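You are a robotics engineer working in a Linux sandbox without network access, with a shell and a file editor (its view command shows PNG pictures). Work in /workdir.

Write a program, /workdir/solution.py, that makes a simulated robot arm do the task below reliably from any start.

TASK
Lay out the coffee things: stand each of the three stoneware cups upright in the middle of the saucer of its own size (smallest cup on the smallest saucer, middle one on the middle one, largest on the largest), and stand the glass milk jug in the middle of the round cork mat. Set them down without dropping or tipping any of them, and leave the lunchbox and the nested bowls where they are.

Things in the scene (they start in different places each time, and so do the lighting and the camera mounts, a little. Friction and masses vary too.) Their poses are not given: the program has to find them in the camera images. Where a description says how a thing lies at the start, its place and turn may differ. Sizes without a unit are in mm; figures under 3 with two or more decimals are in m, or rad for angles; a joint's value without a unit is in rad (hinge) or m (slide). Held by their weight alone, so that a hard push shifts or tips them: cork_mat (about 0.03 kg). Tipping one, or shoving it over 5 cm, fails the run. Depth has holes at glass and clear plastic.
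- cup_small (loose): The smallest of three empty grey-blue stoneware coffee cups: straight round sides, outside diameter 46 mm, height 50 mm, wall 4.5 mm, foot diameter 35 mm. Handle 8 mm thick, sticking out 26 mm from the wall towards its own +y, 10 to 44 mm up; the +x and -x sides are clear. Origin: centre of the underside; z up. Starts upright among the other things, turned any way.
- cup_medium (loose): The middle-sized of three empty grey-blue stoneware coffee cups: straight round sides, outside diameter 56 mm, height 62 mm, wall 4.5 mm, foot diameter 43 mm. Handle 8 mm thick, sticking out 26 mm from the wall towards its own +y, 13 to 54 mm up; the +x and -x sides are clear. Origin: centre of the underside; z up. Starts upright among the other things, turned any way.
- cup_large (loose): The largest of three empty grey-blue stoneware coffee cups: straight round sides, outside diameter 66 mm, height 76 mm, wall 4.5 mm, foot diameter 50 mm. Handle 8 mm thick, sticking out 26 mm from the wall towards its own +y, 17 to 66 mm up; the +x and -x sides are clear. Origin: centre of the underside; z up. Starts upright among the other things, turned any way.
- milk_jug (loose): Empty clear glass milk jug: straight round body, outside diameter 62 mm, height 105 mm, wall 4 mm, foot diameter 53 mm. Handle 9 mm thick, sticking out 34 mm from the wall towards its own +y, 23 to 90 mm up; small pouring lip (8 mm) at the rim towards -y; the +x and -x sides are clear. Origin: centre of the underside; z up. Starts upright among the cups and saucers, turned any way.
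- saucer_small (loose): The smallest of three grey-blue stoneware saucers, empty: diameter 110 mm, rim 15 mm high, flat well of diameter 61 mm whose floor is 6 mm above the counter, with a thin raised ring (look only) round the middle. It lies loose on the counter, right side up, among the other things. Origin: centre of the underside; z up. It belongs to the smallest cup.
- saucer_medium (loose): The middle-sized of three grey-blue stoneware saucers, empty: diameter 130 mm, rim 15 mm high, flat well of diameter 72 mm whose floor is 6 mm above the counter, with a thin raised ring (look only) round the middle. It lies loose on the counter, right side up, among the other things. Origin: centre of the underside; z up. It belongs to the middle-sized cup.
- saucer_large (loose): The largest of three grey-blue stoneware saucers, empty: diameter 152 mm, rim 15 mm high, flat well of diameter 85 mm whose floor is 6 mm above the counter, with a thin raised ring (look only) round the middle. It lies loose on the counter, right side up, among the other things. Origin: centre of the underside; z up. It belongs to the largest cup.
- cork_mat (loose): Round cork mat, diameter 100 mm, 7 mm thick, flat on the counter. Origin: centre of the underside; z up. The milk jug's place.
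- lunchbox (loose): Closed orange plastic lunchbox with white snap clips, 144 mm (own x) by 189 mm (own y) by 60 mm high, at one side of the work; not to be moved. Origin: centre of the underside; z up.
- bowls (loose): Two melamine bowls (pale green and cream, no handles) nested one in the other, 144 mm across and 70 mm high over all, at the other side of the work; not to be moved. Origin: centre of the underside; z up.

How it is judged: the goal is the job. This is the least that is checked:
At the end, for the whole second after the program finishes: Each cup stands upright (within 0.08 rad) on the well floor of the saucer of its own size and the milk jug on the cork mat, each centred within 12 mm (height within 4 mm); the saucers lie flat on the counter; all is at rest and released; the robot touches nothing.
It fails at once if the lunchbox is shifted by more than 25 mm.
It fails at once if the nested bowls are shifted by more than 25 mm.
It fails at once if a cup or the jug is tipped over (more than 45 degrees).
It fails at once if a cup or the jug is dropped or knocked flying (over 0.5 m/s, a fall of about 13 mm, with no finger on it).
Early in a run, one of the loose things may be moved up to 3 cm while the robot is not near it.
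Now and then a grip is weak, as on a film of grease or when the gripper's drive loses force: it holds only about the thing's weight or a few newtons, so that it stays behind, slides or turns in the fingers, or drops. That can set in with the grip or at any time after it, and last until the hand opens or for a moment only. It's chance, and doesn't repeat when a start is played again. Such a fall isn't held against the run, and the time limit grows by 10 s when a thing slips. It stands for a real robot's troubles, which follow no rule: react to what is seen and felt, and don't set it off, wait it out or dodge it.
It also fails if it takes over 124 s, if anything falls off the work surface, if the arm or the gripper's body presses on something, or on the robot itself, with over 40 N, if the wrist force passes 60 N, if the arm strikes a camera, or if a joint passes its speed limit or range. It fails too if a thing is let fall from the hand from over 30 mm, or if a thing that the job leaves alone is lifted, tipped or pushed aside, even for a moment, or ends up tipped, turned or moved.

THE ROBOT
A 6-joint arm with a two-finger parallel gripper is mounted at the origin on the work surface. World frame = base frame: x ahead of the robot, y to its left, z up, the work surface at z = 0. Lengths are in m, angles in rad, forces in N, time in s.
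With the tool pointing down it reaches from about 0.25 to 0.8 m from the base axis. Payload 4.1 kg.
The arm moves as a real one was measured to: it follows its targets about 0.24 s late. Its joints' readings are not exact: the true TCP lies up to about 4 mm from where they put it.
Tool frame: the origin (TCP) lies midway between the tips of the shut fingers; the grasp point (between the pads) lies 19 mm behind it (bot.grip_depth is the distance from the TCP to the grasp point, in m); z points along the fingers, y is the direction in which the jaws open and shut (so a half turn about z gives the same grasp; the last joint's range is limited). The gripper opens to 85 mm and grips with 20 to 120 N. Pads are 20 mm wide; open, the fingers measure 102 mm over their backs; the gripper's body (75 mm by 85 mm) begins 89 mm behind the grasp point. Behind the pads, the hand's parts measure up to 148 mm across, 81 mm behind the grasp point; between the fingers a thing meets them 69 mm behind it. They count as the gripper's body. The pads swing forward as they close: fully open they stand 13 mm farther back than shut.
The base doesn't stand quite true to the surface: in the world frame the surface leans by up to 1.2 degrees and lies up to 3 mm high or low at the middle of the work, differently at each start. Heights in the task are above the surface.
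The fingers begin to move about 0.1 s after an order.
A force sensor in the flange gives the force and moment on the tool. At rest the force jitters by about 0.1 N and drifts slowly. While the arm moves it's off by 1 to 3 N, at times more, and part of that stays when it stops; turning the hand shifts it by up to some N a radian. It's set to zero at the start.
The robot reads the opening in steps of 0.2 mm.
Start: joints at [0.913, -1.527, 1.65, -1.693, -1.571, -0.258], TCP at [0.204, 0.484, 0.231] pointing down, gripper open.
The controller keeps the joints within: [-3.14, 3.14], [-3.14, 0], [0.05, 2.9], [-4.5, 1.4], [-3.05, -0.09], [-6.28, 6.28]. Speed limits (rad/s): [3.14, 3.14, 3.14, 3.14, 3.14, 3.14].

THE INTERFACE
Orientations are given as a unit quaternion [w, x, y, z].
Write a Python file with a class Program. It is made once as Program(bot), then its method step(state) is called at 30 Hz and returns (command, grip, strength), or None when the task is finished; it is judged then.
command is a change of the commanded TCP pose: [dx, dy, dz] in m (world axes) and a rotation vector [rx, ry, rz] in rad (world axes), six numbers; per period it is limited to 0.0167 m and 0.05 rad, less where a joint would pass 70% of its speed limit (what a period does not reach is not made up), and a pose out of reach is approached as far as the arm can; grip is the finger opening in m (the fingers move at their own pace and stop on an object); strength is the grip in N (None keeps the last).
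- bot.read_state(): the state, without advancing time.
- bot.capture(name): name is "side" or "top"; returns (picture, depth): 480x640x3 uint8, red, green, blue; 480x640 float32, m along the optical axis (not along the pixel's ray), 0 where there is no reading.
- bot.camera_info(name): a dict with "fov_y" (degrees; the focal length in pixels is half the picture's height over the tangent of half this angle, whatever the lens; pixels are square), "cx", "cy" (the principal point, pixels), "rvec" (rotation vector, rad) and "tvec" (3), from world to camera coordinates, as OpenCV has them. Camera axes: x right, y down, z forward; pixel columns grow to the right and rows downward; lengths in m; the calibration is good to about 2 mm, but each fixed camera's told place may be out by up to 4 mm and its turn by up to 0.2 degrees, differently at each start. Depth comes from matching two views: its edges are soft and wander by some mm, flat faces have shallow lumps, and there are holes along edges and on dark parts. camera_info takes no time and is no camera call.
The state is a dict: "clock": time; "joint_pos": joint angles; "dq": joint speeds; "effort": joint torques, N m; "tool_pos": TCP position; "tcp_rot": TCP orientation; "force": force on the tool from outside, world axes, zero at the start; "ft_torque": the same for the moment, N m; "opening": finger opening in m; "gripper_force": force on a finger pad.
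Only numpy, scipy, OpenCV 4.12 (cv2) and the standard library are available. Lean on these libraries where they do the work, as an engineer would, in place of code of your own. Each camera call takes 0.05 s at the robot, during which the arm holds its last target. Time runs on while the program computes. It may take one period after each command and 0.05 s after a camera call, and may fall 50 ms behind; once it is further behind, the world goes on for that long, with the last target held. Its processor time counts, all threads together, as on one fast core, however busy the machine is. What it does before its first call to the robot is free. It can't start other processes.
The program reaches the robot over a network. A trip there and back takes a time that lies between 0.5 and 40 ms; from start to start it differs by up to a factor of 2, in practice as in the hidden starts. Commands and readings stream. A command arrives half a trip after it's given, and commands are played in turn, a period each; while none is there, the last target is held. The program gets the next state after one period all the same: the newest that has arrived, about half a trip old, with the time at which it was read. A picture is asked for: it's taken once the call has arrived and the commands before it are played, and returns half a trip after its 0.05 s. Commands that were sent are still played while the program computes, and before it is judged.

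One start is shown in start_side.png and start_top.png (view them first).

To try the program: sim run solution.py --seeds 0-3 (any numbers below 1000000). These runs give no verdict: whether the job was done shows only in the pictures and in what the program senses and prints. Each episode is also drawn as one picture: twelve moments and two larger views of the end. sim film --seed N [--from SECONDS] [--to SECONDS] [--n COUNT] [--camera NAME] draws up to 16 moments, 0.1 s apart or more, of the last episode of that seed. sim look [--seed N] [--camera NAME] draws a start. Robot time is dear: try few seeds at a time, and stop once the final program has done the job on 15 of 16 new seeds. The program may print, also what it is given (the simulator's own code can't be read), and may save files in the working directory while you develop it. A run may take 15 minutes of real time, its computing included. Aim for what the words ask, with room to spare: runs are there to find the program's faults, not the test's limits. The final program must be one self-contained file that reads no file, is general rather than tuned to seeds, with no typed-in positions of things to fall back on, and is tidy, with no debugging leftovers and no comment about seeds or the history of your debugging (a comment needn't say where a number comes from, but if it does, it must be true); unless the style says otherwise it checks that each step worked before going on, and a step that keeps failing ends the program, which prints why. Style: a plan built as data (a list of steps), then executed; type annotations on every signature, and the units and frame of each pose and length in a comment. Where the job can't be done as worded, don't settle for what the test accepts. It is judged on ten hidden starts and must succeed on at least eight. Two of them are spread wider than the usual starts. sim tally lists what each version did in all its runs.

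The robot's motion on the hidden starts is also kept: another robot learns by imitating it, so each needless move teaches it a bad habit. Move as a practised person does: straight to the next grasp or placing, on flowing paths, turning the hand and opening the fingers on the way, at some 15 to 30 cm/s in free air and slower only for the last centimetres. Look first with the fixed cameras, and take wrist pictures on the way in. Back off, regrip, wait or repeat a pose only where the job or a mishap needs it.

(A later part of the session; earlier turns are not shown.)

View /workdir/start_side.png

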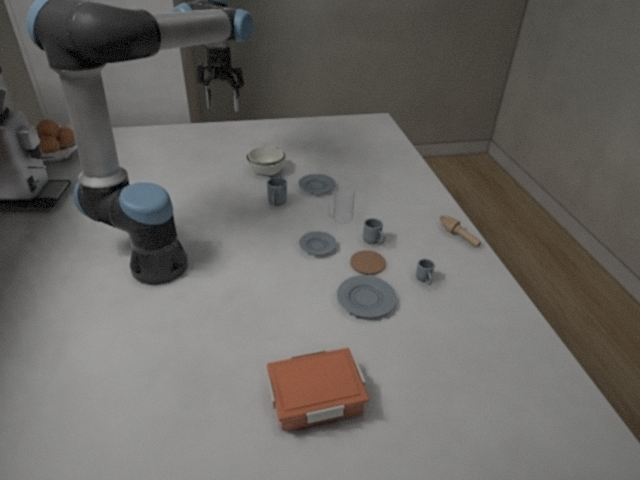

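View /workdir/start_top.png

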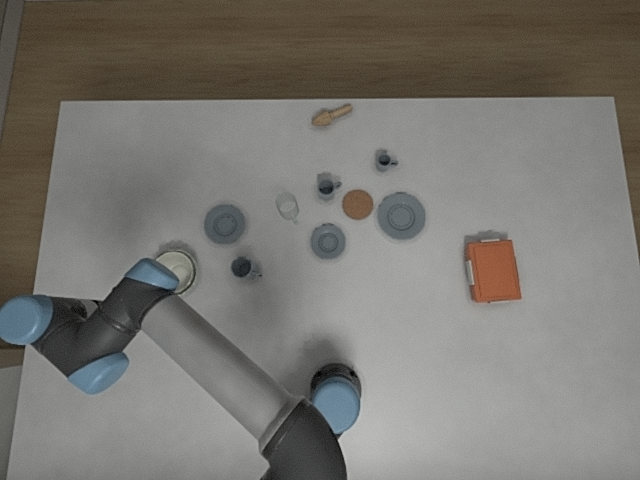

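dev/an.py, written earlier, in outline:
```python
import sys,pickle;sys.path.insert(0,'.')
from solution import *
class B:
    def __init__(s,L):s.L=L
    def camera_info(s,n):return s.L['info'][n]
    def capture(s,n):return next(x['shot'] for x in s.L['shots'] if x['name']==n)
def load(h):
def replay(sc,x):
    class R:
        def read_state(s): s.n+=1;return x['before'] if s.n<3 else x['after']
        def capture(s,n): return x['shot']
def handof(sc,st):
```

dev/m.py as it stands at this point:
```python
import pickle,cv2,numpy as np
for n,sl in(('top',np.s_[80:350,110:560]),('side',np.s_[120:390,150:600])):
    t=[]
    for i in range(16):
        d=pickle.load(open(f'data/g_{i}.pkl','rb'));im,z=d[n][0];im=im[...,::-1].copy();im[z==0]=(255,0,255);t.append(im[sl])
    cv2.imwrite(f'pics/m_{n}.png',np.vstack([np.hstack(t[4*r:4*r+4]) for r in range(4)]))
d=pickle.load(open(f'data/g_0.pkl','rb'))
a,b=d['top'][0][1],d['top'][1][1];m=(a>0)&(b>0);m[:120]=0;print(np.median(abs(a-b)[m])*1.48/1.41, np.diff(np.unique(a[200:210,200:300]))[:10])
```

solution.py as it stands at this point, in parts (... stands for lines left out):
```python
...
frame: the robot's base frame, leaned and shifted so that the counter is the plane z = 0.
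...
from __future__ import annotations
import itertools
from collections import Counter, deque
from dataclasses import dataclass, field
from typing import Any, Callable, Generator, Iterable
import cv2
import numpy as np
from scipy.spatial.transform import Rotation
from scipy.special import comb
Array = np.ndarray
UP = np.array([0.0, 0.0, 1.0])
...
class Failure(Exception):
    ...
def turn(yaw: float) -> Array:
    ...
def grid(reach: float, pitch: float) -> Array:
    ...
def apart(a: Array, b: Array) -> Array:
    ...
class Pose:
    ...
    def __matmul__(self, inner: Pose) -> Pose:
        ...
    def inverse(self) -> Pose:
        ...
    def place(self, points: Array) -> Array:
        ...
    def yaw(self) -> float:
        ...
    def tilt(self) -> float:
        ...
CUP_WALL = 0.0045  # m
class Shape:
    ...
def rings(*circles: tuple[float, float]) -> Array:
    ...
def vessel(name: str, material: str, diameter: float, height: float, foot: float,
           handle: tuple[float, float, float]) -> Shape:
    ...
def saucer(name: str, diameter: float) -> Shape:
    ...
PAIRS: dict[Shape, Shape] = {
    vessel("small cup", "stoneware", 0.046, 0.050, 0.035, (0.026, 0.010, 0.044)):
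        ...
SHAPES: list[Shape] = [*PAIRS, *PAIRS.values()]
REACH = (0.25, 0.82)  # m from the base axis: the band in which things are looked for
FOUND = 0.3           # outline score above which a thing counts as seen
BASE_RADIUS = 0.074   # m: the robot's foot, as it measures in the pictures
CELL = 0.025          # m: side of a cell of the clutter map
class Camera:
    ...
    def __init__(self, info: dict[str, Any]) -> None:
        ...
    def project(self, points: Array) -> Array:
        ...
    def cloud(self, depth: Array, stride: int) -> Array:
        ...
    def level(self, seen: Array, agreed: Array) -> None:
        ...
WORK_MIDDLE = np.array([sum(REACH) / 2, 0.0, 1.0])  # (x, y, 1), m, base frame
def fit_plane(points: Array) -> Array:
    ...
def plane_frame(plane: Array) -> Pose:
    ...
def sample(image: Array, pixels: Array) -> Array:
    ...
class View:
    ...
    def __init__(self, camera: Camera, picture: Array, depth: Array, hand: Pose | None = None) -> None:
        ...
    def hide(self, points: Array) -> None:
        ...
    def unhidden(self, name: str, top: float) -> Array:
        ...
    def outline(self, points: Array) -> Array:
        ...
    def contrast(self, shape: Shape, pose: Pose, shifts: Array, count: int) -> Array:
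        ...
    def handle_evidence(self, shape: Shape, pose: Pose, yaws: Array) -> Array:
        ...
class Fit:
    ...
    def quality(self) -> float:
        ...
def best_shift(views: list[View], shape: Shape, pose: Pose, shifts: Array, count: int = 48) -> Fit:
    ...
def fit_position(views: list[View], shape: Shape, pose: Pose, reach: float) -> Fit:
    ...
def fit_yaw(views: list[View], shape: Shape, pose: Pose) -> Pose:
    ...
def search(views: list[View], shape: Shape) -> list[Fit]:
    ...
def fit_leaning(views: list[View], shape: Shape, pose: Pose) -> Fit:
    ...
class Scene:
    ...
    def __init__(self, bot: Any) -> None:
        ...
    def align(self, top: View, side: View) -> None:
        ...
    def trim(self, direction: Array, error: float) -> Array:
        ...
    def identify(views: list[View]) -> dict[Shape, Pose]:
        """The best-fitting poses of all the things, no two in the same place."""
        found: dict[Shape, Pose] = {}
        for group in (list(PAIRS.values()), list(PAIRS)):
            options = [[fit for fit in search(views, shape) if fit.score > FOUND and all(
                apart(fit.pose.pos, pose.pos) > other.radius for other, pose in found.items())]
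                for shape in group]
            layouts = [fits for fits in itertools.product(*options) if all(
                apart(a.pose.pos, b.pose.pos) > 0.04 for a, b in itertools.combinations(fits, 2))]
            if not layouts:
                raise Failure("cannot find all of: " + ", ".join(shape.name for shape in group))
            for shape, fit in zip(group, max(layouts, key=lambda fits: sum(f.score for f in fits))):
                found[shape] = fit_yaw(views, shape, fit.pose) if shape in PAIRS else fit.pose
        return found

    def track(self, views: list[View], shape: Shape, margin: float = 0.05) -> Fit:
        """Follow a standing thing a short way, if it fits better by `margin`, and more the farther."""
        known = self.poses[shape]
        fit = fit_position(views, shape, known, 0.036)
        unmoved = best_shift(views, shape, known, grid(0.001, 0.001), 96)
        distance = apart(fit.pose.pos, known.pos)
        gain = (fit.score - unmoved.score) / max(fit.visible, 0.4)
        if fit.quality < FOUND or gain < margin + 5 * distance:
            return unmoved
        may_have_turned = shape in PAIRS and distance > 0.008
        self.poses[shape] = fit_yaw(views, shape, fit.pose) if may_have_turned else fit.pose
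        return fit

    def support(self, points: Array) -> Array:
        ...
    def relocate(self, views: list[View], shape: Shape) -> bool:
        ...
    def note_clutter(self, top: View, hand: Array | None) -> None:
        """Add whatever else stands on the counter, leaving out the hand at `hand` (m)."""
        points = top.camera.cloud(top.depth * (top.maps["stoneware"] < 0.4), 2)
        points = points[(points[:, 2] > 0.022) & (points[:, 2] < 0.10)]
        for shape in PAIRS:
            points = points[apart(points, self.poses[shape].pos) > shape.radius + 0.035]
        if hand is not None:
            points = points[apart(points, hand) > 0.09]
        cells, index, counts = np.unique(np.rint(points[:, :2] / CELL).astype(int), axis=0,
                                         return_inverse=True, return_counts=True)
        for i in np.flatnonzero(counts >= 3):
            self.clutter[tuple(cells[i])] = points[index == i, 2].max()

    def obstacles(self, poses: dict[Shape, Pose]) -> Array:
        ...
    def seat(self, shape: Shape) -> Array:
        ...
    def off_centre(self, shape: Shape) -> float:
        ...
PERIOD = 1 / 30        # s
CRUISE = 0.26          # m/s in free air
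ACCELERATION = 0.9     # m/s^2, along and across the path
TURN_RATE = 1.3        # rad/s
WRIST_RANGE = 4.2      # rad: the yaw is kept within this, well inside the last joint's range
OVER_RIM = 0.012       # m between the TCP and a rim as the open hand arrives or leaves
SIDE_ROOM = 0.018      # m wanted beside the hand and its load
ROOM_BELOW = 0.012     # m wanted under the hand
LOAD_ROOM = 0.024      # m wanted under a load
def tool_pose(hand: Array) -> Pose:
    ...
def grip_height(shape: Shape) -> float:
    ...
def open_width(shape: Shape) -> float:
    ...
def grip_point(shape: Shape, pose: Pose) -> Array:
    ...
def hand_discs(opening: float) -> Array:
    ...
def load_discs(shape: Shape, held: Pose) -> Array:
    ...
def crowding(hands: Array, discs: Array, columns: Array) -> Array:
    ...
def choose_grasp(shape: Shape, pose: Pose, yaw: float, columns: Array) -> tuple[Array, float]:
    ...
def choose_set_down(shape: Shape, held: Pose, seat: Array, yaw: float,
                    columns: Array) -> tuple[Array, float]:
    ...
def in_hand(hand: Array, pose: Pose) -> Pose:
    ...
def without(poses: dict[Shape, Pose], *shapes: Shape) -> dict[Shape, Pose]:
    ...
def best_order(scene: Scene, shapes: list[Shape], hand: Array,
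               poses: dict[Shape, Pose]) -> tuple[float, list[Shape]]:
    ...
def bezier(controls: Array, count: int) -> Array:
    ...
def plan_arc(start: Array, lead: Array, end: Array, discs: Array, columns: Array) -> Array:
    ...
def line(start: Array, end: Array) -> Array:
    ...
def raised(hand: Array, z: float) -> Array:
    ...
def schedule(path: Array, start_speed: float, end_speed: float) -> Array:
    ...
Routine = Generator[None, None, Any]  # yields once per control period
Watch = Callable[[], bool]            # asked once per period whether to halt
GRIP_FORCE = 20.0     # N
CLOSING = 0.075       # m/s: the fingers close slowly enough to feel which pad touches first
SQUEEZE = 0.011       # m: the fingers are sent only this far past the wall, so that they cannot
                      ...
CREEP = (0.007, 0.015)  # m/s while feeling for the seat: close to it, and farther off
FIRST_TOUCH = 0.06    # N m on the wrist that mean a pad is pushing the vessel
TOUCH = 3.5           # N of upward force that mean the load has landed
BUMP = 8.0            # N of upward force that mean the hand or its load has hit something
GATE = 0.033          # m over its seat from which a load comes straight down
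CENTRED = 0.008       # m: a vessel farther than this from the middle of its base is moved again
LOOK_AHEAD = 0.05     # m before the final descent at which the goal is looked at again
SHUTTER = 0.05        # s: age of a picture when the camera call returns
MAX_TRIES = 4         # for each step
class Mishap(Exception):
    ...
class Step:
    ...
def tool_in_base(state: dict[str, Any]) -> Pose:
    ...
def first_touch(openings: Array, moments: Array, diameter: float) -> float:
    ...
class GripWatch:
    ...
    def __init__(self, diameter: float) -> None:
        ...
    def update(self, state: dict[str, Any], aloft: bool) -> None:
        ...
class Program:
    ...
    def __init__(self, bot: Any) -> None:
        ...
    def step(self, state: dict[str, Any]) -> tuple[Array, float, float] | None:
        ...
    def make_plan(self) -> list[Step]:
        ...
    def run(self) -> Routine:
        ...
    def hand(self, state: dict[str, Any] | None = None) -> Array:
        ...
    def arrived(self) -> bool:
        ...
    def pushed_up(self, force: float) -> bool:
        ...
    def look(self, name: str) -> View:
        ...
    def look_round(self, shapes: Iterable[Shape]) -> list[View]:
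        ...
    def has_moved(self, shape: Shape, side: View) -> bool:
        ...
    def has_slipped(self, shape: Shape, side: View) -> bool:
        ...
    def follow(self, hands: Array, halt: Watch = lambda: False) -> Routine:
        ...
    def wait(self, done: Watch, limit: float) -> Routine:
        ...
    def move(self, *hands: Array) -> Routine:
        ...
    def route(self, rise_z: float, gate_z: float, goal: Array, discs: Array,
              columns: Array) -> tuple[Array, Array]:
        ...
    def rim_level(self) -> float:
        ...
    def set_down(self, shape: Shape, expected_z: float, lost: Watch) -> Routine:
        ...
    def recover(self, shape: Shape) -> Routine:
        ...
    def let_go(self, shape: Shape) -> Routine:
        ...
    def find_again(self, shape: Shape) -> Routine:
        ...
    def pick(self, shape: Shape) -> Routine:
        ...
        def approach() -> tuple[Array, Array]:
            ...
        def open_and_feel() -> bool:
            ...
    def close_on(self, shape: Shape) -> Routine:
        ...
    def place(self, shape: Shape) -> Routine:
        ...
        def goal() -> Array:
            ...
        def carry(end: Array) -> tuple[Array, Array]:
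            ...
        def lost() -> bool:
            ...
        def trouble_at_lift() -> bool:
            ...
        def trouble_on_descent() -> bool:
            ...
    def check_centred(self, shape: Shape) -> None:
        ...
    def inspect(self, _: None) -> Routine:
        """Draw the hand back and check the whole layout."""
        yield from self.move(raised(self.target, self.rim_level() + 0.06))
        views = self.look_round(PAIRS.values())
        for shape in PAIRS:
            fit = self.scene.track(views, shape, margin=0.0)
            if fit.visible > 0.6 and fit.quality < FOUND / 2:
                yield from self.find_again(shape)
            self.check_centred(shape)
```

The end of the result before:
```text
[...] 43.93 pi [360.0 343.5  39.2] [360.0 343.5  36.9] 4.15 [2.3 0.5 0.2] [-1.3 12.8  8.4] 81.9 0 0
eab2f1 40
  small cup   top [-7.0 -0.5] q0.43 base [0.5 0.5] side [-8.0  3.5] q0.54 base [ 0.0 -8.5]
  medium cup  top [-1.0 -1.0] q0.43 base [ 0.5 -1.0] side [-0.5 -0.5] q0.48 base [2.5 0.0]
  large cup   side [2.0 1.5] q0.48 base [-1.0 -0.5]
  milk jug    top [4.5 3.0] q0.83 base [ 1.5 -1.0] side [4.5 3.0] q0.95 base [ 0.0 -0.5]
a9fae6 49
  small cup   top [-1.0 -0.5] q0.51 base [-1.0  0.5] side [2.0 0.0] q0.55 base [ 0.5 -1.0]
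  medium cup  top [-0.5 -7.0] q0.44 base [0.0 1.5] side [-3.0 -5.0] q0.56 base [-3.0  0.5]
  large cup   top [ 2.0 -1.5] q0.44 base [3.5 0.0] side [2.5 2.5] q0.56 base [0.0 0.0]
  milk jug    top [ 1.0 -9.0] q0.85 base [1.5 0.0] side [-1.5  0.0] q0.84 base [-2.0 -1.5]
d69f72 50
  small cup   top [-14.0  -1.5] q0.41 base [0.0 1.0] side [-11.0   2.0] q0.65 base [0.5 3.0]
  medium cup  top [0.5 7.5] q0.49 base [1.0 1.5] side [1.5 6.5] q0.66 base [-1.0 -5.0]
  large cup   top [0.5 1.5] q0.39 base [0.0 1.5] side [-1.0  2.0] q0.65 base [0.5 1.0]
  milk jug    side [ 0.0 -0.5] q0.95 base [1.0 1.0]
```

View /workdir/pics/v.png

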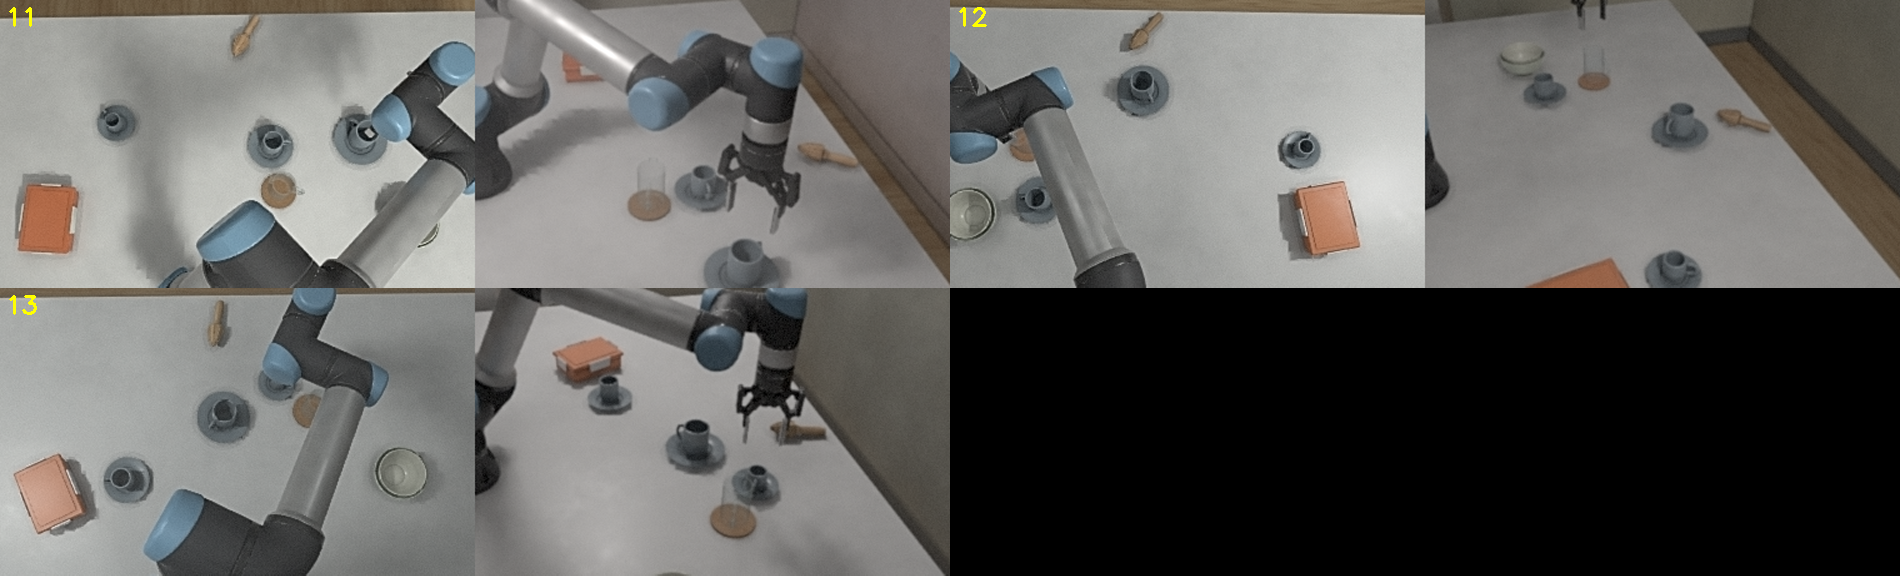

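```bash
cd /workdir; cat dev/ed.py - <<'E' | python3
rep("gain < margin + 5 * distance","gain < margin * (1 + distance / 0.01)")
rep("margin=0.0)","margin=0.005)")
rep("if fit.score > FOUND and all(","if fit.quality > FOUND and all(")
rep("sum(f.score for f in fits)","sum(f.quality for f in fits)")
rep("rough[:5]","rough[:7]")
rep("points[:, 2] > 0.022","points[:, 2] > 0.018")
save()
E
cat > dev/t6.py <<'E'
import sys;sys.path.insert(0,'dev')
from an import *
class G:
    def __init__(s,d):s.d=d
    def camera_info(s,n):return s.d['info'][n]
    def capture(s,n):return s.d[n][0]
for i in range(16):
    d=pickle.load(open(f'data/g_{i}.pkl','rb'));sc=Scene(G(d));o=[]
    for s in SHAPES:
        V=[View(c,*d[n][1]) for n,c in sc.cameras.items()];V[0].hide(sc.poses[s].place(s.hull*1.3))
        try:
            P=Scene.identify(V);o.append(f"{max(apart(P[k].pos,sc.poses[k].pos) for k in SHAPES)*1e3:4.0f}")
        except Failure:o.append('FAIL')
    print(i,*o)
for h in 'eab2f1 a9fae6 e8663e'.split():
    L,sc=load(h);n=[len(sc.clutter)]
    for x in L['shots'][2:]:
        if x['name']=='top' and x['held'] is None:
            sc.poses={BY[k]:Pose(*v) for k,v in x['poses'].items()};p,v=replay(sc,x);sc.note_clutter(v,p.hand());n.append(len(sc.clutter))
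    print(n,[(k,round(v,3)) for k,v in list(sc.clutter.items())[n[0]:] if abs(k[1])<12 and k[0]<29])
E
OMP_NUM_THREADS=1 python3 dev/t6.py; awk 'length>105{print FNR": "length}' solution.py | tr '\n' ' '; cat solution.py
```

```text
0    1    1    1    1    1    1    2    1
1    2    1    1    2    3    1    1    1
2    4    2    2    2    2    2    2    2
3    1    1    1    1    1    4    7    2
4    5    2    1    1    3    2    1    4
5    1    1    1    1    1    1    4    1
6    1    1    1    2    2    1    1    1
7    2 FAIL    1    2    3    2    2    2
8    2    2    1    1    1    1    1    1
9    1    2    1    2    2    2    2    1
10    2    3    1    2    3    1    1    2
11    2    3    2    1    1    2    2    1
12    1    1    1    4    1    3    1    2
13    1    2    1    2    1    4    2    1
14    1    1    3    2    2    1    2    1
15    1    1    2    1    1    2    1    1
[61, 91, 95, 96, 98, 103, 104, 105, 106, 109, 109, 110, 110, 112, 114, 114] [((np.int64(10), np.int64(4)), np.float64(0.042)), ((np.int64(13), np.int64(-1)), np.float64(0.047)), ((np.int64(12), np.int64(1)), np.float64(0.036)), ((np.int64(18), np.int64(10)), np.float64(0.041)), ((np.int64(22), np.int64(-3)), np.float64(0.043)), ((np.int64(7), np.int64(8)), np.float64(0.034)), ((np.int64(8), np.int64(8)), np.float64(0.089)), ((np.int64(17), np.int64(6)), np.float64(0.037)), ((np.int64(8), np.int64(-7)), np.float64(0.077)), ((np.int64(10), np.int64(-3)), np.float64(0.037)), ((np.int64(11), np.int64(-3)), np.float64(0.073)), ((np.int64(13), np.int64(-10)), np.float64(0.026)), ((np.int64(15), np.int64(-3)), np.float64(0.034)), ((np.int64(26), np.int64(2)), np.float64(0.036))]
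[60, 83, 88, 96, 98, 100, 100, 104, 106, 111, 112, 117, 117, 117, 117, 118, 120, 121] [((np.int64(5), np.int64(10)), np.float64(0.031)), ((np.int64(11), np.int64(11)), np.float64(0.066)), ((np.int64(8), np.int64(7)), np.float64(0.095)), ((np.int64(16), np.int64(-5)), np.float64(0.034)), ((np.int64(27), np.int64(9)), np.float64(0.039)), ((np.int64(28), np.int64(9)), np.float64(0.029)), ((np.int64(3), np.int64(11)), np.float64(0.064)), ((np.int64(14), np.int64(7)), np.float64(0.047)), ((np.int64(7), np.int64(-10)), np.float64(0.042)), ((np.int64(12), np.int64(0)), np.float64(0.029)), ((np.int64(12), np.int64(3)), np.float64(0.037)), ((np.int64(12), np.int64(9)), np.float64(0.043)), ((np.int64(22), np.int64(8)), np.float64(0.03)), ((np.int64(18), np.int64(-6)), np.float64(0.031)), ((np.int64(23), np.int64(-1)), np.float64(0.038)), ((np.int64(24), np.int64(-6)), np.float64(0.034)), ((np.int64(7), np.int64(11)), np.float64(0.093)), ((np.int64(10), np.int64(4)), np.float64(0.088))]
[82, 101, 109, 111, 112, 116, 120, 121, 124, 126] [((np.int64(11), np.int64(-6)), np.float64(0.064)), ((np.int64(13), np.int64(6)), np.float64(0.046)), ((np.int64(25), np.int64(-9)), np.float64(0.044)), ((np.int64(9), np.int64(11)), np.float64(0.047)), ((np.int64(12), np.int64(4)), np.float64(0.05)), ((np.int64(18), np.int64(-2)), np.float64(0.038)), ((np.int64(27), np.int64(-1)), np.float64(0.051)), ((np.int64(9), np.int64(-7)), np.float64(0.03)), ((np.int64(13), np.int64(-5)), np.float64(0.046)), ((np.int64(11), np.int64(3)), np.float64(0.027)), ((np.int64(11), np.int64(9)), np.float64(0.065)), ((np.int64(15), np.int64(0)), np.float64(0.082)), ((np.int64(14), np.int64(-4)), np.float64(0.051)), ((np.int64(10), np.int64(3)), np.float64(0.083))]
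349: 110 355: 107 425: 112 584: 107 685: 106 704: 115 748: 107 795: 117 864: 115 876: 107 888: 111 928: 110 999: 106 1040: 108 """Lay out the coffee things: each cup on its saucer, the milk jug on the cork mat.

Units are m, rad, s and N. Unless a comment says otherwise, positions are in the COUNTER
frame: the robot's base frame, leaned and shifted so that the counter is the plane z = 0.
"""
from __future__ import annotations

import itertools
from collections import Counter, deque
from dataclasses import dataclass, field
from typing import Any, Callable, Generator, Iterable

import cv2
import numpy as np
from scipy.spatial.transform import Rotation
from scipy.special import comb

Array = np.ndarray
UP = np.array([0.0, 0.0, 1.0])
cv2.setNumThreads(1)


class Failure(Exception):
    """The job cannot go on; the message says why."""


def turn(yaw: float) -> Array:
    """Rotation matrix for `yaw` (rad) about the vertical."""
    c, s = np.cos(yaw), np.sin(yaw)
    return np.array([[c, -s, 0.0], [s, c, 0.0], [0.0, 0.0, 1.0]])


def grid(reach: float, pitch: float) -> Array:
    """Level shifts (n x 3, m) on a square grid, up to `reach` (m) along x and y."""
    ticks = pitch * np.arange(-round(reach / pitch), round(reach / pitch) + 1)
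    return np.array(np.meshgrid(ticks, ticks, 0.0)).reshape(3, -1).T


def apart(a: Array, b: Array) -> Array:
    """Level distance (m) between points (m); broadcasts."""
    return np.hypot(a[..., 0] - b[..., 0], a[..., 1] - b[..., 1])


@dataclass(frozen=True, eq=False)
class Pose:
    """An origin (m) and a rotation matrix."""
    pos: Array
    rot: Array = field(default_factory=lambda: np.eye(3))

    def __matmul__(self, inner: Pose) -> Pose:
        """`inner`, given in this pose's frame, in the frame that this pose is given in."""
        return Pose(self.pos + self.rot @ inner.pos, self.rot @ inner.rot)

    def inverse(self) -> Pose:
        """The outer frame as seen from this pose."""
        return Pose(-self.pos @ self.rot, self.rot.T)

    def place(self, points: Array) -> Array:
        """`points` (n x 3, m) in this pose's frame, taken to the outer frame."""
        return points @ self.rot.T + self.pos

    @property
    def yaw(self) -> float:
        """Turn about the vertical (rad)."""
        return float(np.arctan2(self.rot[1, 0] - self.rot[0, 1], self.rot[0, 0] + self.rot[1, 1]))

    @property
    def tilt(self) -> float:
        """Angle (rad) between its own z and the vertical."""
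        return float(np.arccos(np.clip(self.rot[2, 2], -1, 1)))


# ------------------------------------------------------------------------------ the things

CUP_WALL = 0.0045  # m


@dataclass(frozen=True, eq=False)
class Shape:
    """A thing's geometry in its own frame (m): origin mid-underside, z up, handle to +y."""
    name: str
    material: str  # "stoneware", "glass" or "cork": decides how it shows in a picture
    radius: float
    height: float
    hull: Array    # n x 3: points whose convex hull is the body
    seat: float = 0.0            # saucers and mat: height of the floor that a vessel stands on
    handle: Array | None = None  # vessels: n x 3 points along the middle of the handle
    mouth: Array | None = None   # cups: n x 3 points round the inner edge of the rim


def rings(*circles: tuple[float, float]) -> Array:
    """Points (n x 3, m) on level circles about the z axis, each given as (radius, z) in m."""
    angles = np.linspace(0, 2 * np.pi, 36, endpoint=False)
    return np.array([(r * np.cos(a), r * np.sin(a), z) for r, z in circles for a in angles])


def vessel(name: str, material: str, diameter: float, height: float, foot: float,
           handle: tuple[float, float, float]) -> Shape:
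    """A cup or jug; sizes in m, `handle` as (how far it sticks out, lowest z, highest z)."""
    radius, (out, low, high), half_thickness = diameter / 2, handle, 0.004
    arc = np.linspace(0.15, np.pi - 0.15, 16)
    spine = np.c_[0 * arc, radius + (out - half_thickness) * np.sin(arc) ** 0.7,
                  (low + high) / 2 + ((high - low) / 2 - half_thickness) * np.cos(arc)]
    hull = rings((foot / 2, 0.0), (radius, 0.008), (radius, height))
    mouth = rings((radius - CUP_WALL, height)) if material == "stoneware" else None
    return Shape(name, material, radius, height, hull, handle=spine, mouth=mouth)


def saucer(name: str, diameter: float) -> Shape:
    """A saucer with the given diameter (m)."""
    hull = rings((diameter / 2, 0.012), (diameter / 2, 0.015))
    return Shape(name, "stoneware", diameter / 2, 0.015, hull, seat=0.006)


# Each vessel, with the base it belongs on.
PAIRS: dict[Shape, Shape] = {
    vessel("small cup", "stoneware", 0.046, 0.050, 0.035, (0.026, 0.010, 0.044)):
        saucer("small saucer", 0.110),
    vessel("medium cup", "stoneware", 0.056, 0.062, 0.043, (0.026, 0.013, 0.054)):
        saucer("medium saucer", 0.130),
    vessel("large cup", "stoneware", 0.066, 0.076, 0.050, (0.026, 0.017, 0.066)):
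        saucer("large saucer", 0.152),
    vessel("milk jug", "glass", 0.062, 0.105, 0.053, (0.034, 0.023, 0.090)):
        Shape("cork mat", "cork", 0.050, 0.007, rings((0.050, 0.0), (0.050, 0.007)), seat=0.007),
}
SHAPES: list[Shape] = [*PAIRS, *PAIRS.values()]


# ------------------------------------------------------------------------------ seeing

REACH = (0.25, 0.82)  # m from the base axis: the band in which things are looked for
FOUND = 0.3           # outline score above which a thing counts as seen
BASE_RADIUS = 0.074   # m: the robot's foot, as it measures in the pictures
CELL = 0.025          # m: side of a cell of the clutter map


class Camera:
    """A fixed pinhole camera. `pose` is in the base frame until `level` is called."""

    def __init__(self, info: dict[str, Any]) -> None:
        self.focal = 240 / np.tan(np.radians(info["fov_y"]) / 2)  # pixels
        self.principal = np.array([info["cx"], info["cy"]])       # pixels
        self.pose = Pose(np.array(info["tvec"]), cv2.Rodrigues(np.array(info["rvec"]))[0]).inverse()
        self.depth_scale = 1.0
        v, u = np.mgrid[:480, :640]
        self.rays = np.dstack([(u - info["cx"]) / self.focal, (v - info["cy"]) / self.focal,
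                               np.ones(u.shape)]).astype(np.float32)  # camera frame, at depth 1

    def project(self, points: Array) -> Array:
        """Pixel (column, row) of each of `points` (... x 3, m)."""
        local = (points - self.pose.pos) @ self.pose.rot
        return (self.focal * local[..., :2] / local[..., 2:] + self.principal).astype(np.float32)

    def cloud(self, depth: Array, stride: int) -> Array:
        """Points (n x 3, m) of every `stride`th depth pixel, in reach and ahead of the base."""
        depth, rays = depth[::stride, ::stride], self.rays[::stride, ::stride]
        points = self.pose.place((rays * depth[..., None])[depth > 0] * self.depth_scale)
        radius = np.hypot(points[:, 0], points[:, 1])
        return points[(radius > REACH[0]) & (radius < REACH[1]) & (points[:, 0] > 0)]

    def level(self, seen: Array, agreed: Array) -> None:
        """Go over to the counter frame, given the counter plane as `seen` here and as `agreed`."""
        above = self.pose.pos[2] - seen @ (*self.pose.pos[:2], 1)
        lift = (agreed - seen) @ WORK_MIDDLE
        self.depth_scale = 1 - lift / above
        self.pose = plane_frame(seen + (0, 0, lift)).inverse() @ self.pose


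WORK_MIDDLE = np.array([sum(REACH) / 2, 0.0, 1.0])  # (x, y, 1), m, base frame


def fit_plane(points: Array) -> Array:
    """The counter as (a, b, c) of z = a x + b y + c, from `points` (n x 3, m, base frame)."""
    terms, plane = np.c_[points[:, :2], np.ones(len(points))], np.zeros(3)
    for band in (0.03, 0.012, 0.006, 0.005):  # m
        near = np.abs(terms @ plane - points[:, 2]) < band
        plane = np.linalg.lstsq(terms[near], points[near, 2], rcond=None)[0]
    return plane


def plane_frame(plane: Array) -> Pose:
    """The counter frame in the base frame, for a plane as `fit_plane` gives it."""
    return Pose(plane[2] * UP, Rotation.from_rotvec([plane[1], -plane[0], 0.0]).as_matrix())


def sample(image: Array, pixels: Array) -> Array:
    """`image` read at `pixels` (m x n x 2); NaN outside it."""
    return cv2.remap(image, pixels, None, cv2.INTER_LINEAR, borderValue=np.nan)


class View:
    """One picture, turned into maps (0 to 1) of where each material shows."""

    def __init__(self, camera: Camera, picture: Array, depth: Array, hand: Pose | None = None) -> None:
        self.camera = camera
        self.hand = hand  # the hand's upright frame when the picture was taken
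        self.depth = cv2.medianBlur(depth, 3)
        climb = camera.rays @ (camera.pose.rot[2] * camera.depth_scale).astype(np.float32)
        hole = self.depth == 0
        self.height = self.depth * climb + np.float32(camera.pose.pos[2])  # m above the counter
        self.height[hole] = -1.0
        # Blueness relative to the counter: shadows leave it unchanged.
        red, green, blue = cv2.split(cv2.GaussianBlur(picture.astype(np.float32), (5, 5), 0.9))
        blueness = (blue - red) / (red + green + blue + 1)
        blueness -= np.median(blueness[::8, ::8][np.abs(self.height[::8, ::8]) < 0.005])
        grey = cv2.cvtColor(picture, cv2.COLOR_RGB2GRAY).astype(np.float32)
        self.maps = {"stoneware": np.clip(blueness / 0.03, 0, 1),
                     "cork": np.clip(blueness / -0.15, 0, 1),
                     "glass": cv2.GaussianBlur(hole.astype(np.float32), (5, 5), 0.9),
                     "dark": -2.5 * cv2.log(cv2.GaussianBlur(grey, (3, 3), 0.5) + 5)}
        self._unhidden: dict[tuple[str, float], Array] = {}

    def hide(self, points: Array) -> None:
        """Count everything behind the convex body with the corners `points` (n x 3, m) as hidden."""
        cv2.fillConvexPoly(self.height, np.rint(self.outline(points)).astype(np.int32), 1.0)

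    def unhidden(self, name: str, top: float) -> Array:
        """The map `name`, NaN wherever something clearly above `top` (m) is in the way."""
        key = name, round(top + 0.02, 2)
        if key not in self._unhidden:
            taller = cv2.dilate((self.height > key[1]).view(np.uint8), np.ones((5, 5)))
            self._unhidden[key] = np.where(taller, np.float32("nan"), self.maps[name])
        return self._unhidden[key]

    def outline(self, points: Array) -> Array:
        """The corners (n x 2, pixels) of the convex outline of `points` (m x 3, m)."""
        return cv2.convexHull(self.camera.project(points))[:, 0]

    def contrast(self, shape: Shape, pose: Pose, shifts: Array, count: int) -> Array:
        """A map's value just inside less just outside, at `count` places round each contour.

        The contours are the body's outline and, for a cup, its dark mouth. There is one row
        for each of `shifts` (n x 3, m) of the pose; NaN marks hidden places.
        """
        contours = [(shape.material, shape.hull, 2.0)]  # map, points, half width in pixels
        if shape.mouth is not None:
            contours.append(("dark", shape.mouth, 1.0))
        columns = []
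        for name, points, width in contours:
            points = pose.place(points)
            corners = self.outline(points) @ (1, 1j)  # pixels as complex numbers
            corners = np.r_[corners, corners[0]]
            length = np.r_[0, np.abs(np.diff(corners)).cumsum()]
            along = np.linspace(0, length[-1], count, endpoint=False)
            before, edge, after = (np.interp((along + step) % length[-1], length, corners)
                                   for step in (-1, 0, 1))
            outward = -1j * width * (after - before) / np.abs(after - before)
            probes = np.r_[edge - outward, edge + outward].astype(np.complex64)
            middle = points.mean(0)
< truncated lines 269-798 >
..."""
        return bool(np.linalg.norm((self.hand() - self.target)[:3]) < 0.003)

    def pushed_up(self, force: float) -> bool:
        """Whether the upward force on the tool has just risen by `force` (N)."""
        return self.recent_force[-1] - np.percentile(self.recent_force, 30) > force

    def look(self, name: str) -> View:
        """Take a picture with the camera `name`, masking the fingers if they are empty."""
        before, shot, after = self.bot.read_state(), self.bot.capture(name), self.bot.read_state()
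        share = min(SHUTTER / max(after["clock"] - before["clock"], 1e-3), 1.0)
        hand = share * self.hand(before) + (1 - share) * self.hand(after)
        half = (share * before["opening"] + (1 - share) * after["opening"]) / 2
        view = View(self.scene.cameras[name], *shot, hand=Pose(hand[:3], turn(hand[3])))
        if self.held is None:
            for side in (-1, 1):
                corners = itertools.product((-0.008, 0.008), side * (half + np.array([0.002, 0.008])), (0.008, 0.07))
                view.hide(view.hand.place(np.array(list(corners))))
        return view

    def look_round(self, shapes: Iterable[Shape]) -> list[View]:
        """Look with both cameras, follow `shapes` and note the clutter."""
        views = [self.look("top"), self.look("side")]
        for shape in shapes:
            self.scene.track(views, shape)
        self.scene.note_clutter(views[0], self.hand())
        return views

    def has_moved(self, shape: Shape, side: View) -> bool:
        """Whether `shape` has been moved; the top camera is asked too if `side` leaves doubt."""
        known = self.scene.poses[shape]
        if self.scene.track([side], shape).quality < FOUND or self.scene.poses[shape] is not known:
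            self.scene.poses[shape] = known
            self.scene.track([self.look("top"), side], shape)
        return self.scene.poses[shape] is not known

    def has_slipped(self, shape: Shape, side: View) -> bool:
        """Whether the load has slid or turned in the fingers; `held` is brought up to date."""
        slides = np.arange(0, shape.height - grip_height(shape), 0.002)  # m
        play = np.linspace(-0.004, 0.004, 5)  # m across the picture, for the calibration's error
        shifts = np.array([(x, 0.0, -slide) for slide in slides for x in play])
        firm = best_shift([side], shape, side.hand @ self.held, shifts[:2 * len(play)])
        best, best_gain = self.held, 0.1
        for lean in np.linspace(-0.45, 0.45, 7):  # rad about the jaw axis, through the pads
            rot = Rotation.from_rotvec([0.0, lean, 0.0]).as_matrix()
            turned = Pose(0.012 * UP, rot) @ Pose(-0.012 * UP) @ self.held
            fit = best_shift([side], shape, side.hand @ turned, shifts)
            gain = fit.score - firm.score - 0.3 * abs(lean)
            if gain > best_gain and fit.quality > FOUND:
                best = Pose(np.r_[turned.pos[:2], fit.pose.pos[2] - side.hand.pos[2]], turned.rot)
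                best_gain = gain
        slipped, self.held = best is not self.held, best
        return slipped

    # -- motion

    def follow(self, hands: Array, halt: Watch = lambda: False) -> Routine:
        """Command `hands`, one per period; True if halted on the way."""
        for hand in hands:
            self.velocity, self.target = (hand - self.target)[:3] / PERIOD, hand
            yield
            if halt():
                return True
        return False

    def wait(self, done: Watch, limit: float) -> Routine:
        """Hold the target until `done`, for at most `limit` (s); True if that came about."""
        self.velocity, deadline = np.zeros(3), self.state["clock"] + limit
        while not done() and self.state["clock"] < deadline:
            yield
        return done()

    def move(self, *hands: Array) -> Routine:
        """Go through `hands` on a rounded path and wait for the arm to arrive."""
        yield from self.follow(schedule(bezier(np.array([self.target, *hands]), 80), 0.0, 0.0))
        yield from self.wait(self.arrived, 1.0)

    def route(self, rise_z: float, gate_z: float, goal: Array, discs: Array,
              columns: Array) -> tuple[Array, Array]:
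        """Timed hand poses: straight up to `rise_z`, an arc to `gate_z` over `goal`, straight down.

        The heights are the TCP's (m). The poses come in two legs, with the place for a look between.
        """
        start, gate = raised(self.target, rise_z), raised(goal, gate_z)
        lead = 0.02 * UP if rise_z > self.target[2] else 0.1 * self.velocity
        path = np.vstack([line(self.target, start), plan_arc(start, lead, gate, discs, columns), line(gate, goal)])
        hands = schedule(path, float(np.linalg.norm(self.velocity)), 0.0)
        near = np.linalg.norm(hands[:, :3] - gate[:3], axis=1) < LOOK_AHEAD
        split = np.argmax(near & np.logical_or.accumulate(hands[:, 2] >= rise_z)) + 1
        return hands[:split], hands[split:]

    def rim_level(self) -> float:
        """The TCP height (m) that clears the vessel under the hand, or 0 if there is none."""
        return max([pose.pos[2] + shape.height + OVER_RIM for shape, pose in self.scene.poses.items()
                    if shape in PAIRS and apart(pose.pos, self.target) < shape.radius], default=0.0)

    def set_down(self, shape: Shape, expected_z: float, lost: Watch) -> Routine:
        """Feel the way down until the load lands, about at the TCP height `expected_z` (m), and let go."""
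        while not self.pushed_up(TOUCH) and self.target[2] > expected_z - 0.008:
            speed = np.interp(abs(self.target[2] - expected_z + 0.001), (0.002, 0.005), CREEP)
            self.target = self.target - (0, 0, speed * PERIOD, 0)
            yield
            if lost():
                yield from self.recover(shape)
        if self.pushed_up(TOUCH):
            self.target = raised(self.target, self.hand()[2] + 0.001)
        else:  # a weak grip lets the load slide up the pads unfelt
            yield from self.wait(self.arrived, 0.5)
        stands = Pose(self.target[:3], turn(self.target[3])) @ self.held
        self.scene.poses[shape] = Pose(np.r_[stands.pos[:2], self.scene.support(stands.pos)], turn(stands.yaw))
        yield from self.let_go(shape)

    def recover(self, shape: Shape) -> Routine:
        """Find a vessel that has left the fingers, and report the mishap."""
        self.scene.poses[shape] = Pose(self.hand()[:3] * (1, 1, 0))
        yield from self.find_again(shape)
        raise Mishap(f"the {shape.name} slipped out of the fingers")

    def let_go(self, shape: Shape) -> Routine:
        """Open the fingers round a vessel."""
        self.held, self.grip = None, open_width(shape)
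        if not (yield from self.wait(lambda: self.state["opening"] > 2 * shape.radius + 0.005, 2.0)):
            raise Failure(f"the fingers do not open round the {shape.name}")

    def find_again(self, shape: Shape) -> Routine:
        """Lift the hand and find a vessel that has got away, stepping aside if the arm hides it."""
        self.held, self.grip = None, open_width(shape)
        self.target = raised(self.target, self.hand()[2] + 0.03)  # checks a descent at once
        yield from self.move(raised(self.target, shape.height + 0.055))
        aside = 0.5 if self.target[1] < 0.15 else -0.5  # rad about the base axis
        for swing in (0.0, aside, aside):
            if swing:
                above = raised(self.target, 0.19)
                yield from self.move(above, above, np.r_[turn(swing) @ above[:3], above[3]])
            views = [self.look("top"), self.look("side")]
            if self.scene.relocate(views, shape):
                for other in without(self.scene.poses, shape):
                    self.scene.track(views, other)
                return
        raise Failure(f"the {shape.name} is not to be seen standing anywhere near")

    # -- the steps

    def pick(self, shape: Shape) -> Routine:
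        """Reach round a vessel from above and grip it."""
        scene = self.scene

        def approach() -> tuple[Array, Array]:
            pose, rim = scene.poses[shape], scene.poses[shape].pos[2] + shape.height
            grasp, _ = choose_grasp(shape, pose, self.target[3], scene.obstacles(without(scene.poses, shape)))
            if apart(grasp, self.target) < 0.02 and self.target[2] < rim:  # already round it
                return np.empty((0, 4)), schedule(line(self.target, grasp), 0.0, 0.0)
            return self.route(self.rim_level(), rim + OVER_RIM, grasp,
                              hand_discs(open_width(shape)), scene.obstacles(scene.poses))

        def open_and_feel() -> bool:
            if self.hand()[2] > leaving_z - 0.005:
                self.grip = open_width(shape)
            return self.pushed_up(BUMP)

        leaving_z = self.rim_level()
        first, last = approach()
        bumped = yield from self.follow(first, open_and_feel)
        if len(first) and not bumped and self.has_moved(shape, self.look("side")):
            last = np.vstack(approach())
        if bumped or (yield from self.follow(last, open_and_feel)):
            yield from self.find_again(shape)
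            raise Mishap(f"a finger bumped into something on the way to the {shape.name}")
        self.look_round(without(scene.poses, shape, PAIRS[shape]))  # while the arm catches up
        yield
        for placed in PAIRS.keys() - {shape} - {step.shape for step in self.plan}:
            self.check_centred(placed)
        yield from self.wait(self.arrived, 1.0)
        yield from self.close_on(shape)

    def close_on(self, shape: Shape) -> Routine:
        """Close the fingers, check the grip, and correct the frame by what the pads felt."""
        diameter, axes = 2 * shape.radius, turn(self.target[3])
        shut = diameter - SQUEEZE
        openings, moments = [], []
        while len(openings) < 45 and self.state["gripper_force"] < 0.7 * GRIP_FORCE:
            self.grip = self.grip - CLOSING * PERIOD if self.grip > diameter else shut
            yield
            openings.append(self.state["opening"])
            moments.append(self.state["ft_torque"] @ axes[:, 0])
            if self.grip == shut and np.ptp(openings[-6:]) < 0.0005:
                break
        self.grip, width = shut, self.state["opening"]
        if not diameter - 0.006 < width < diameter + 0.004:
            yield from self.let_go(shape)
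            yield from self.find_again(shape)
            raise Mishap(f"the fingers closed to {1000 * width:.0f} mm on the {shape.name}")
        pose = self.scene.poses[shape]
        shift = self.scene.trim(axes[:, 1], first_touch(np.array(openings), np.array(moments), diameter))
        self.target = self.target - np.r_[shift, 0.0]  # the frame has moved, the arm stays
        held = in_hand(self.target, pose)
        lean = Rotation.from_rotvec([0.0, np.arcsin(held.rot[0, 2]), 0.0]).as_matrix()
        self.held = Pose(held.pos * (1, 0, 1), lean @ turn(held.yaw))  # the pads have centred it
        if self.state["gripper_force"] < 0.7 * GRIP_FORCE:
            self.scene.poses[shape] = Pose(self.target[:3], axes) @ self.held
            yield from self.let_go(shape)
            yield from self.wait(lambda: self.state["opening"] > self.grip - 0.002, 0.5)
            raise Mishap(f"the grip on the {shape.name} is weak")

    def place(self, shape: Shape) -> Routine:
        """Carry the held vessel to its base, set it down and let go.

        The fingers hide it from the cameras now; the next step checks where it stands.
        """
        scene, base, origin = self.scene, PAIRS[shape], self.target
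        rise_z = scene.poses[shape].pos[2] + shape.height  # the fingertips clear it if it stays behind
        grip = GripWatch(2 * shape.radius)

        def goal() -> Array:
            columns = scene.obstacles(without(scene.poses, shape, base))
            return choose_set_down(shape, self.held, scene.seat(shape), self.target[3], columns)[0]

        def carry(end: Array) -> tuple[Array, Array]:
            discs = np.vstack([hand_discs(2 * shape.radius), load_discs(shape, self.held)])
            return self.route(rise_z * (apart(self.target, origin) < 0.002), end[2] + GATE,
                              end + (0, 0, 0.006, 0), discs, scene.obstacles(without(scene.poses, shape)))

        def lost() -> bool:
            grip.update(self.state, self.hand()[2] > origin[2] + 0.004)
            return grip.lost

        def trouble_at_lift() -> bool:
            return lost() or (grip.weak and apart(self.hand(), origin) < 0.01)

        def trouble_on_descent() -> bool:
            return lost() or self.pushed_up(BUMP) or (grip.shaken and apart(self.target, end) < 0.0005)

        end = goal()
        first, last = carry(end)
        if (yield from self.follow(first, trouble_at_lift)):
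            if not lost():
                self.target = raised(origin, self.hand()[2])
                yield from self.wait(lambda: lost() or self.arrived(), 1.0)
            if lost():
                yield from self.recover(shape)
            yield from self.set_down(shape, origin[2], lost)
            raise Mishap(f"the grip on the {shape.name} went weak; it was put back")
        side = self.look("side")
        if self.has_slipped(shape, side) | self.has_moved(base, side):
            end = goal()
            last = np.vstack(carry(end))
        if (yield from self.follow(last, trouble_on_descent)):
            if not lost():  # the load may hang lower than thought: stop, and feel all the way down
                print(f"{self.state['clock']:.1f} s: the {shape.name} has shifted in the fingers")
                self.target = raised(end, min(self.hand()[2], end[2] + GATE + 0.01))
                if (yield from self.wait(lambda: lost() or self.pushed_up(BUMP), 0.4)) and not lost():
                    self.target = raised(end, self.hand()[2] + 0.01)
                    yield from self.wait(lost, 0.5)
            if lost():
                yield from self.recover(shape)
        yield from self.set_down(shape, base.seat + grip_height(shape), lost)
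        self.look_round(without(scene.poses, shape, base))  # while the fingers finish opening

    def check_centred(self, shape: Shape) -> None:
        """Raise a mishap unless the vessel stands in the middle of its base."""
        if self.scene.off_centre(shape) > CENTRED:
            raise Mishap(f"the {shape.name} stands {1000 * self.scene.off_centre(shape):.0f} mm off centre")

    def inspect(self, _: None) -> Routine:
        """Draw the hand back and check the whole layout."""
        yield from self.move(raised(self.target, self.rim_level() + 0.06))
        views = self.look_round(PAIRS.values())
        for shape in PAIRS:
            fit = self.scene.track(views, shape, margin=0.005)
            if fit.visible > 0.6 and fit.quality < FOUND / 2:
                yield from self.find_again(shape)
            self.check_centred(shape)
```

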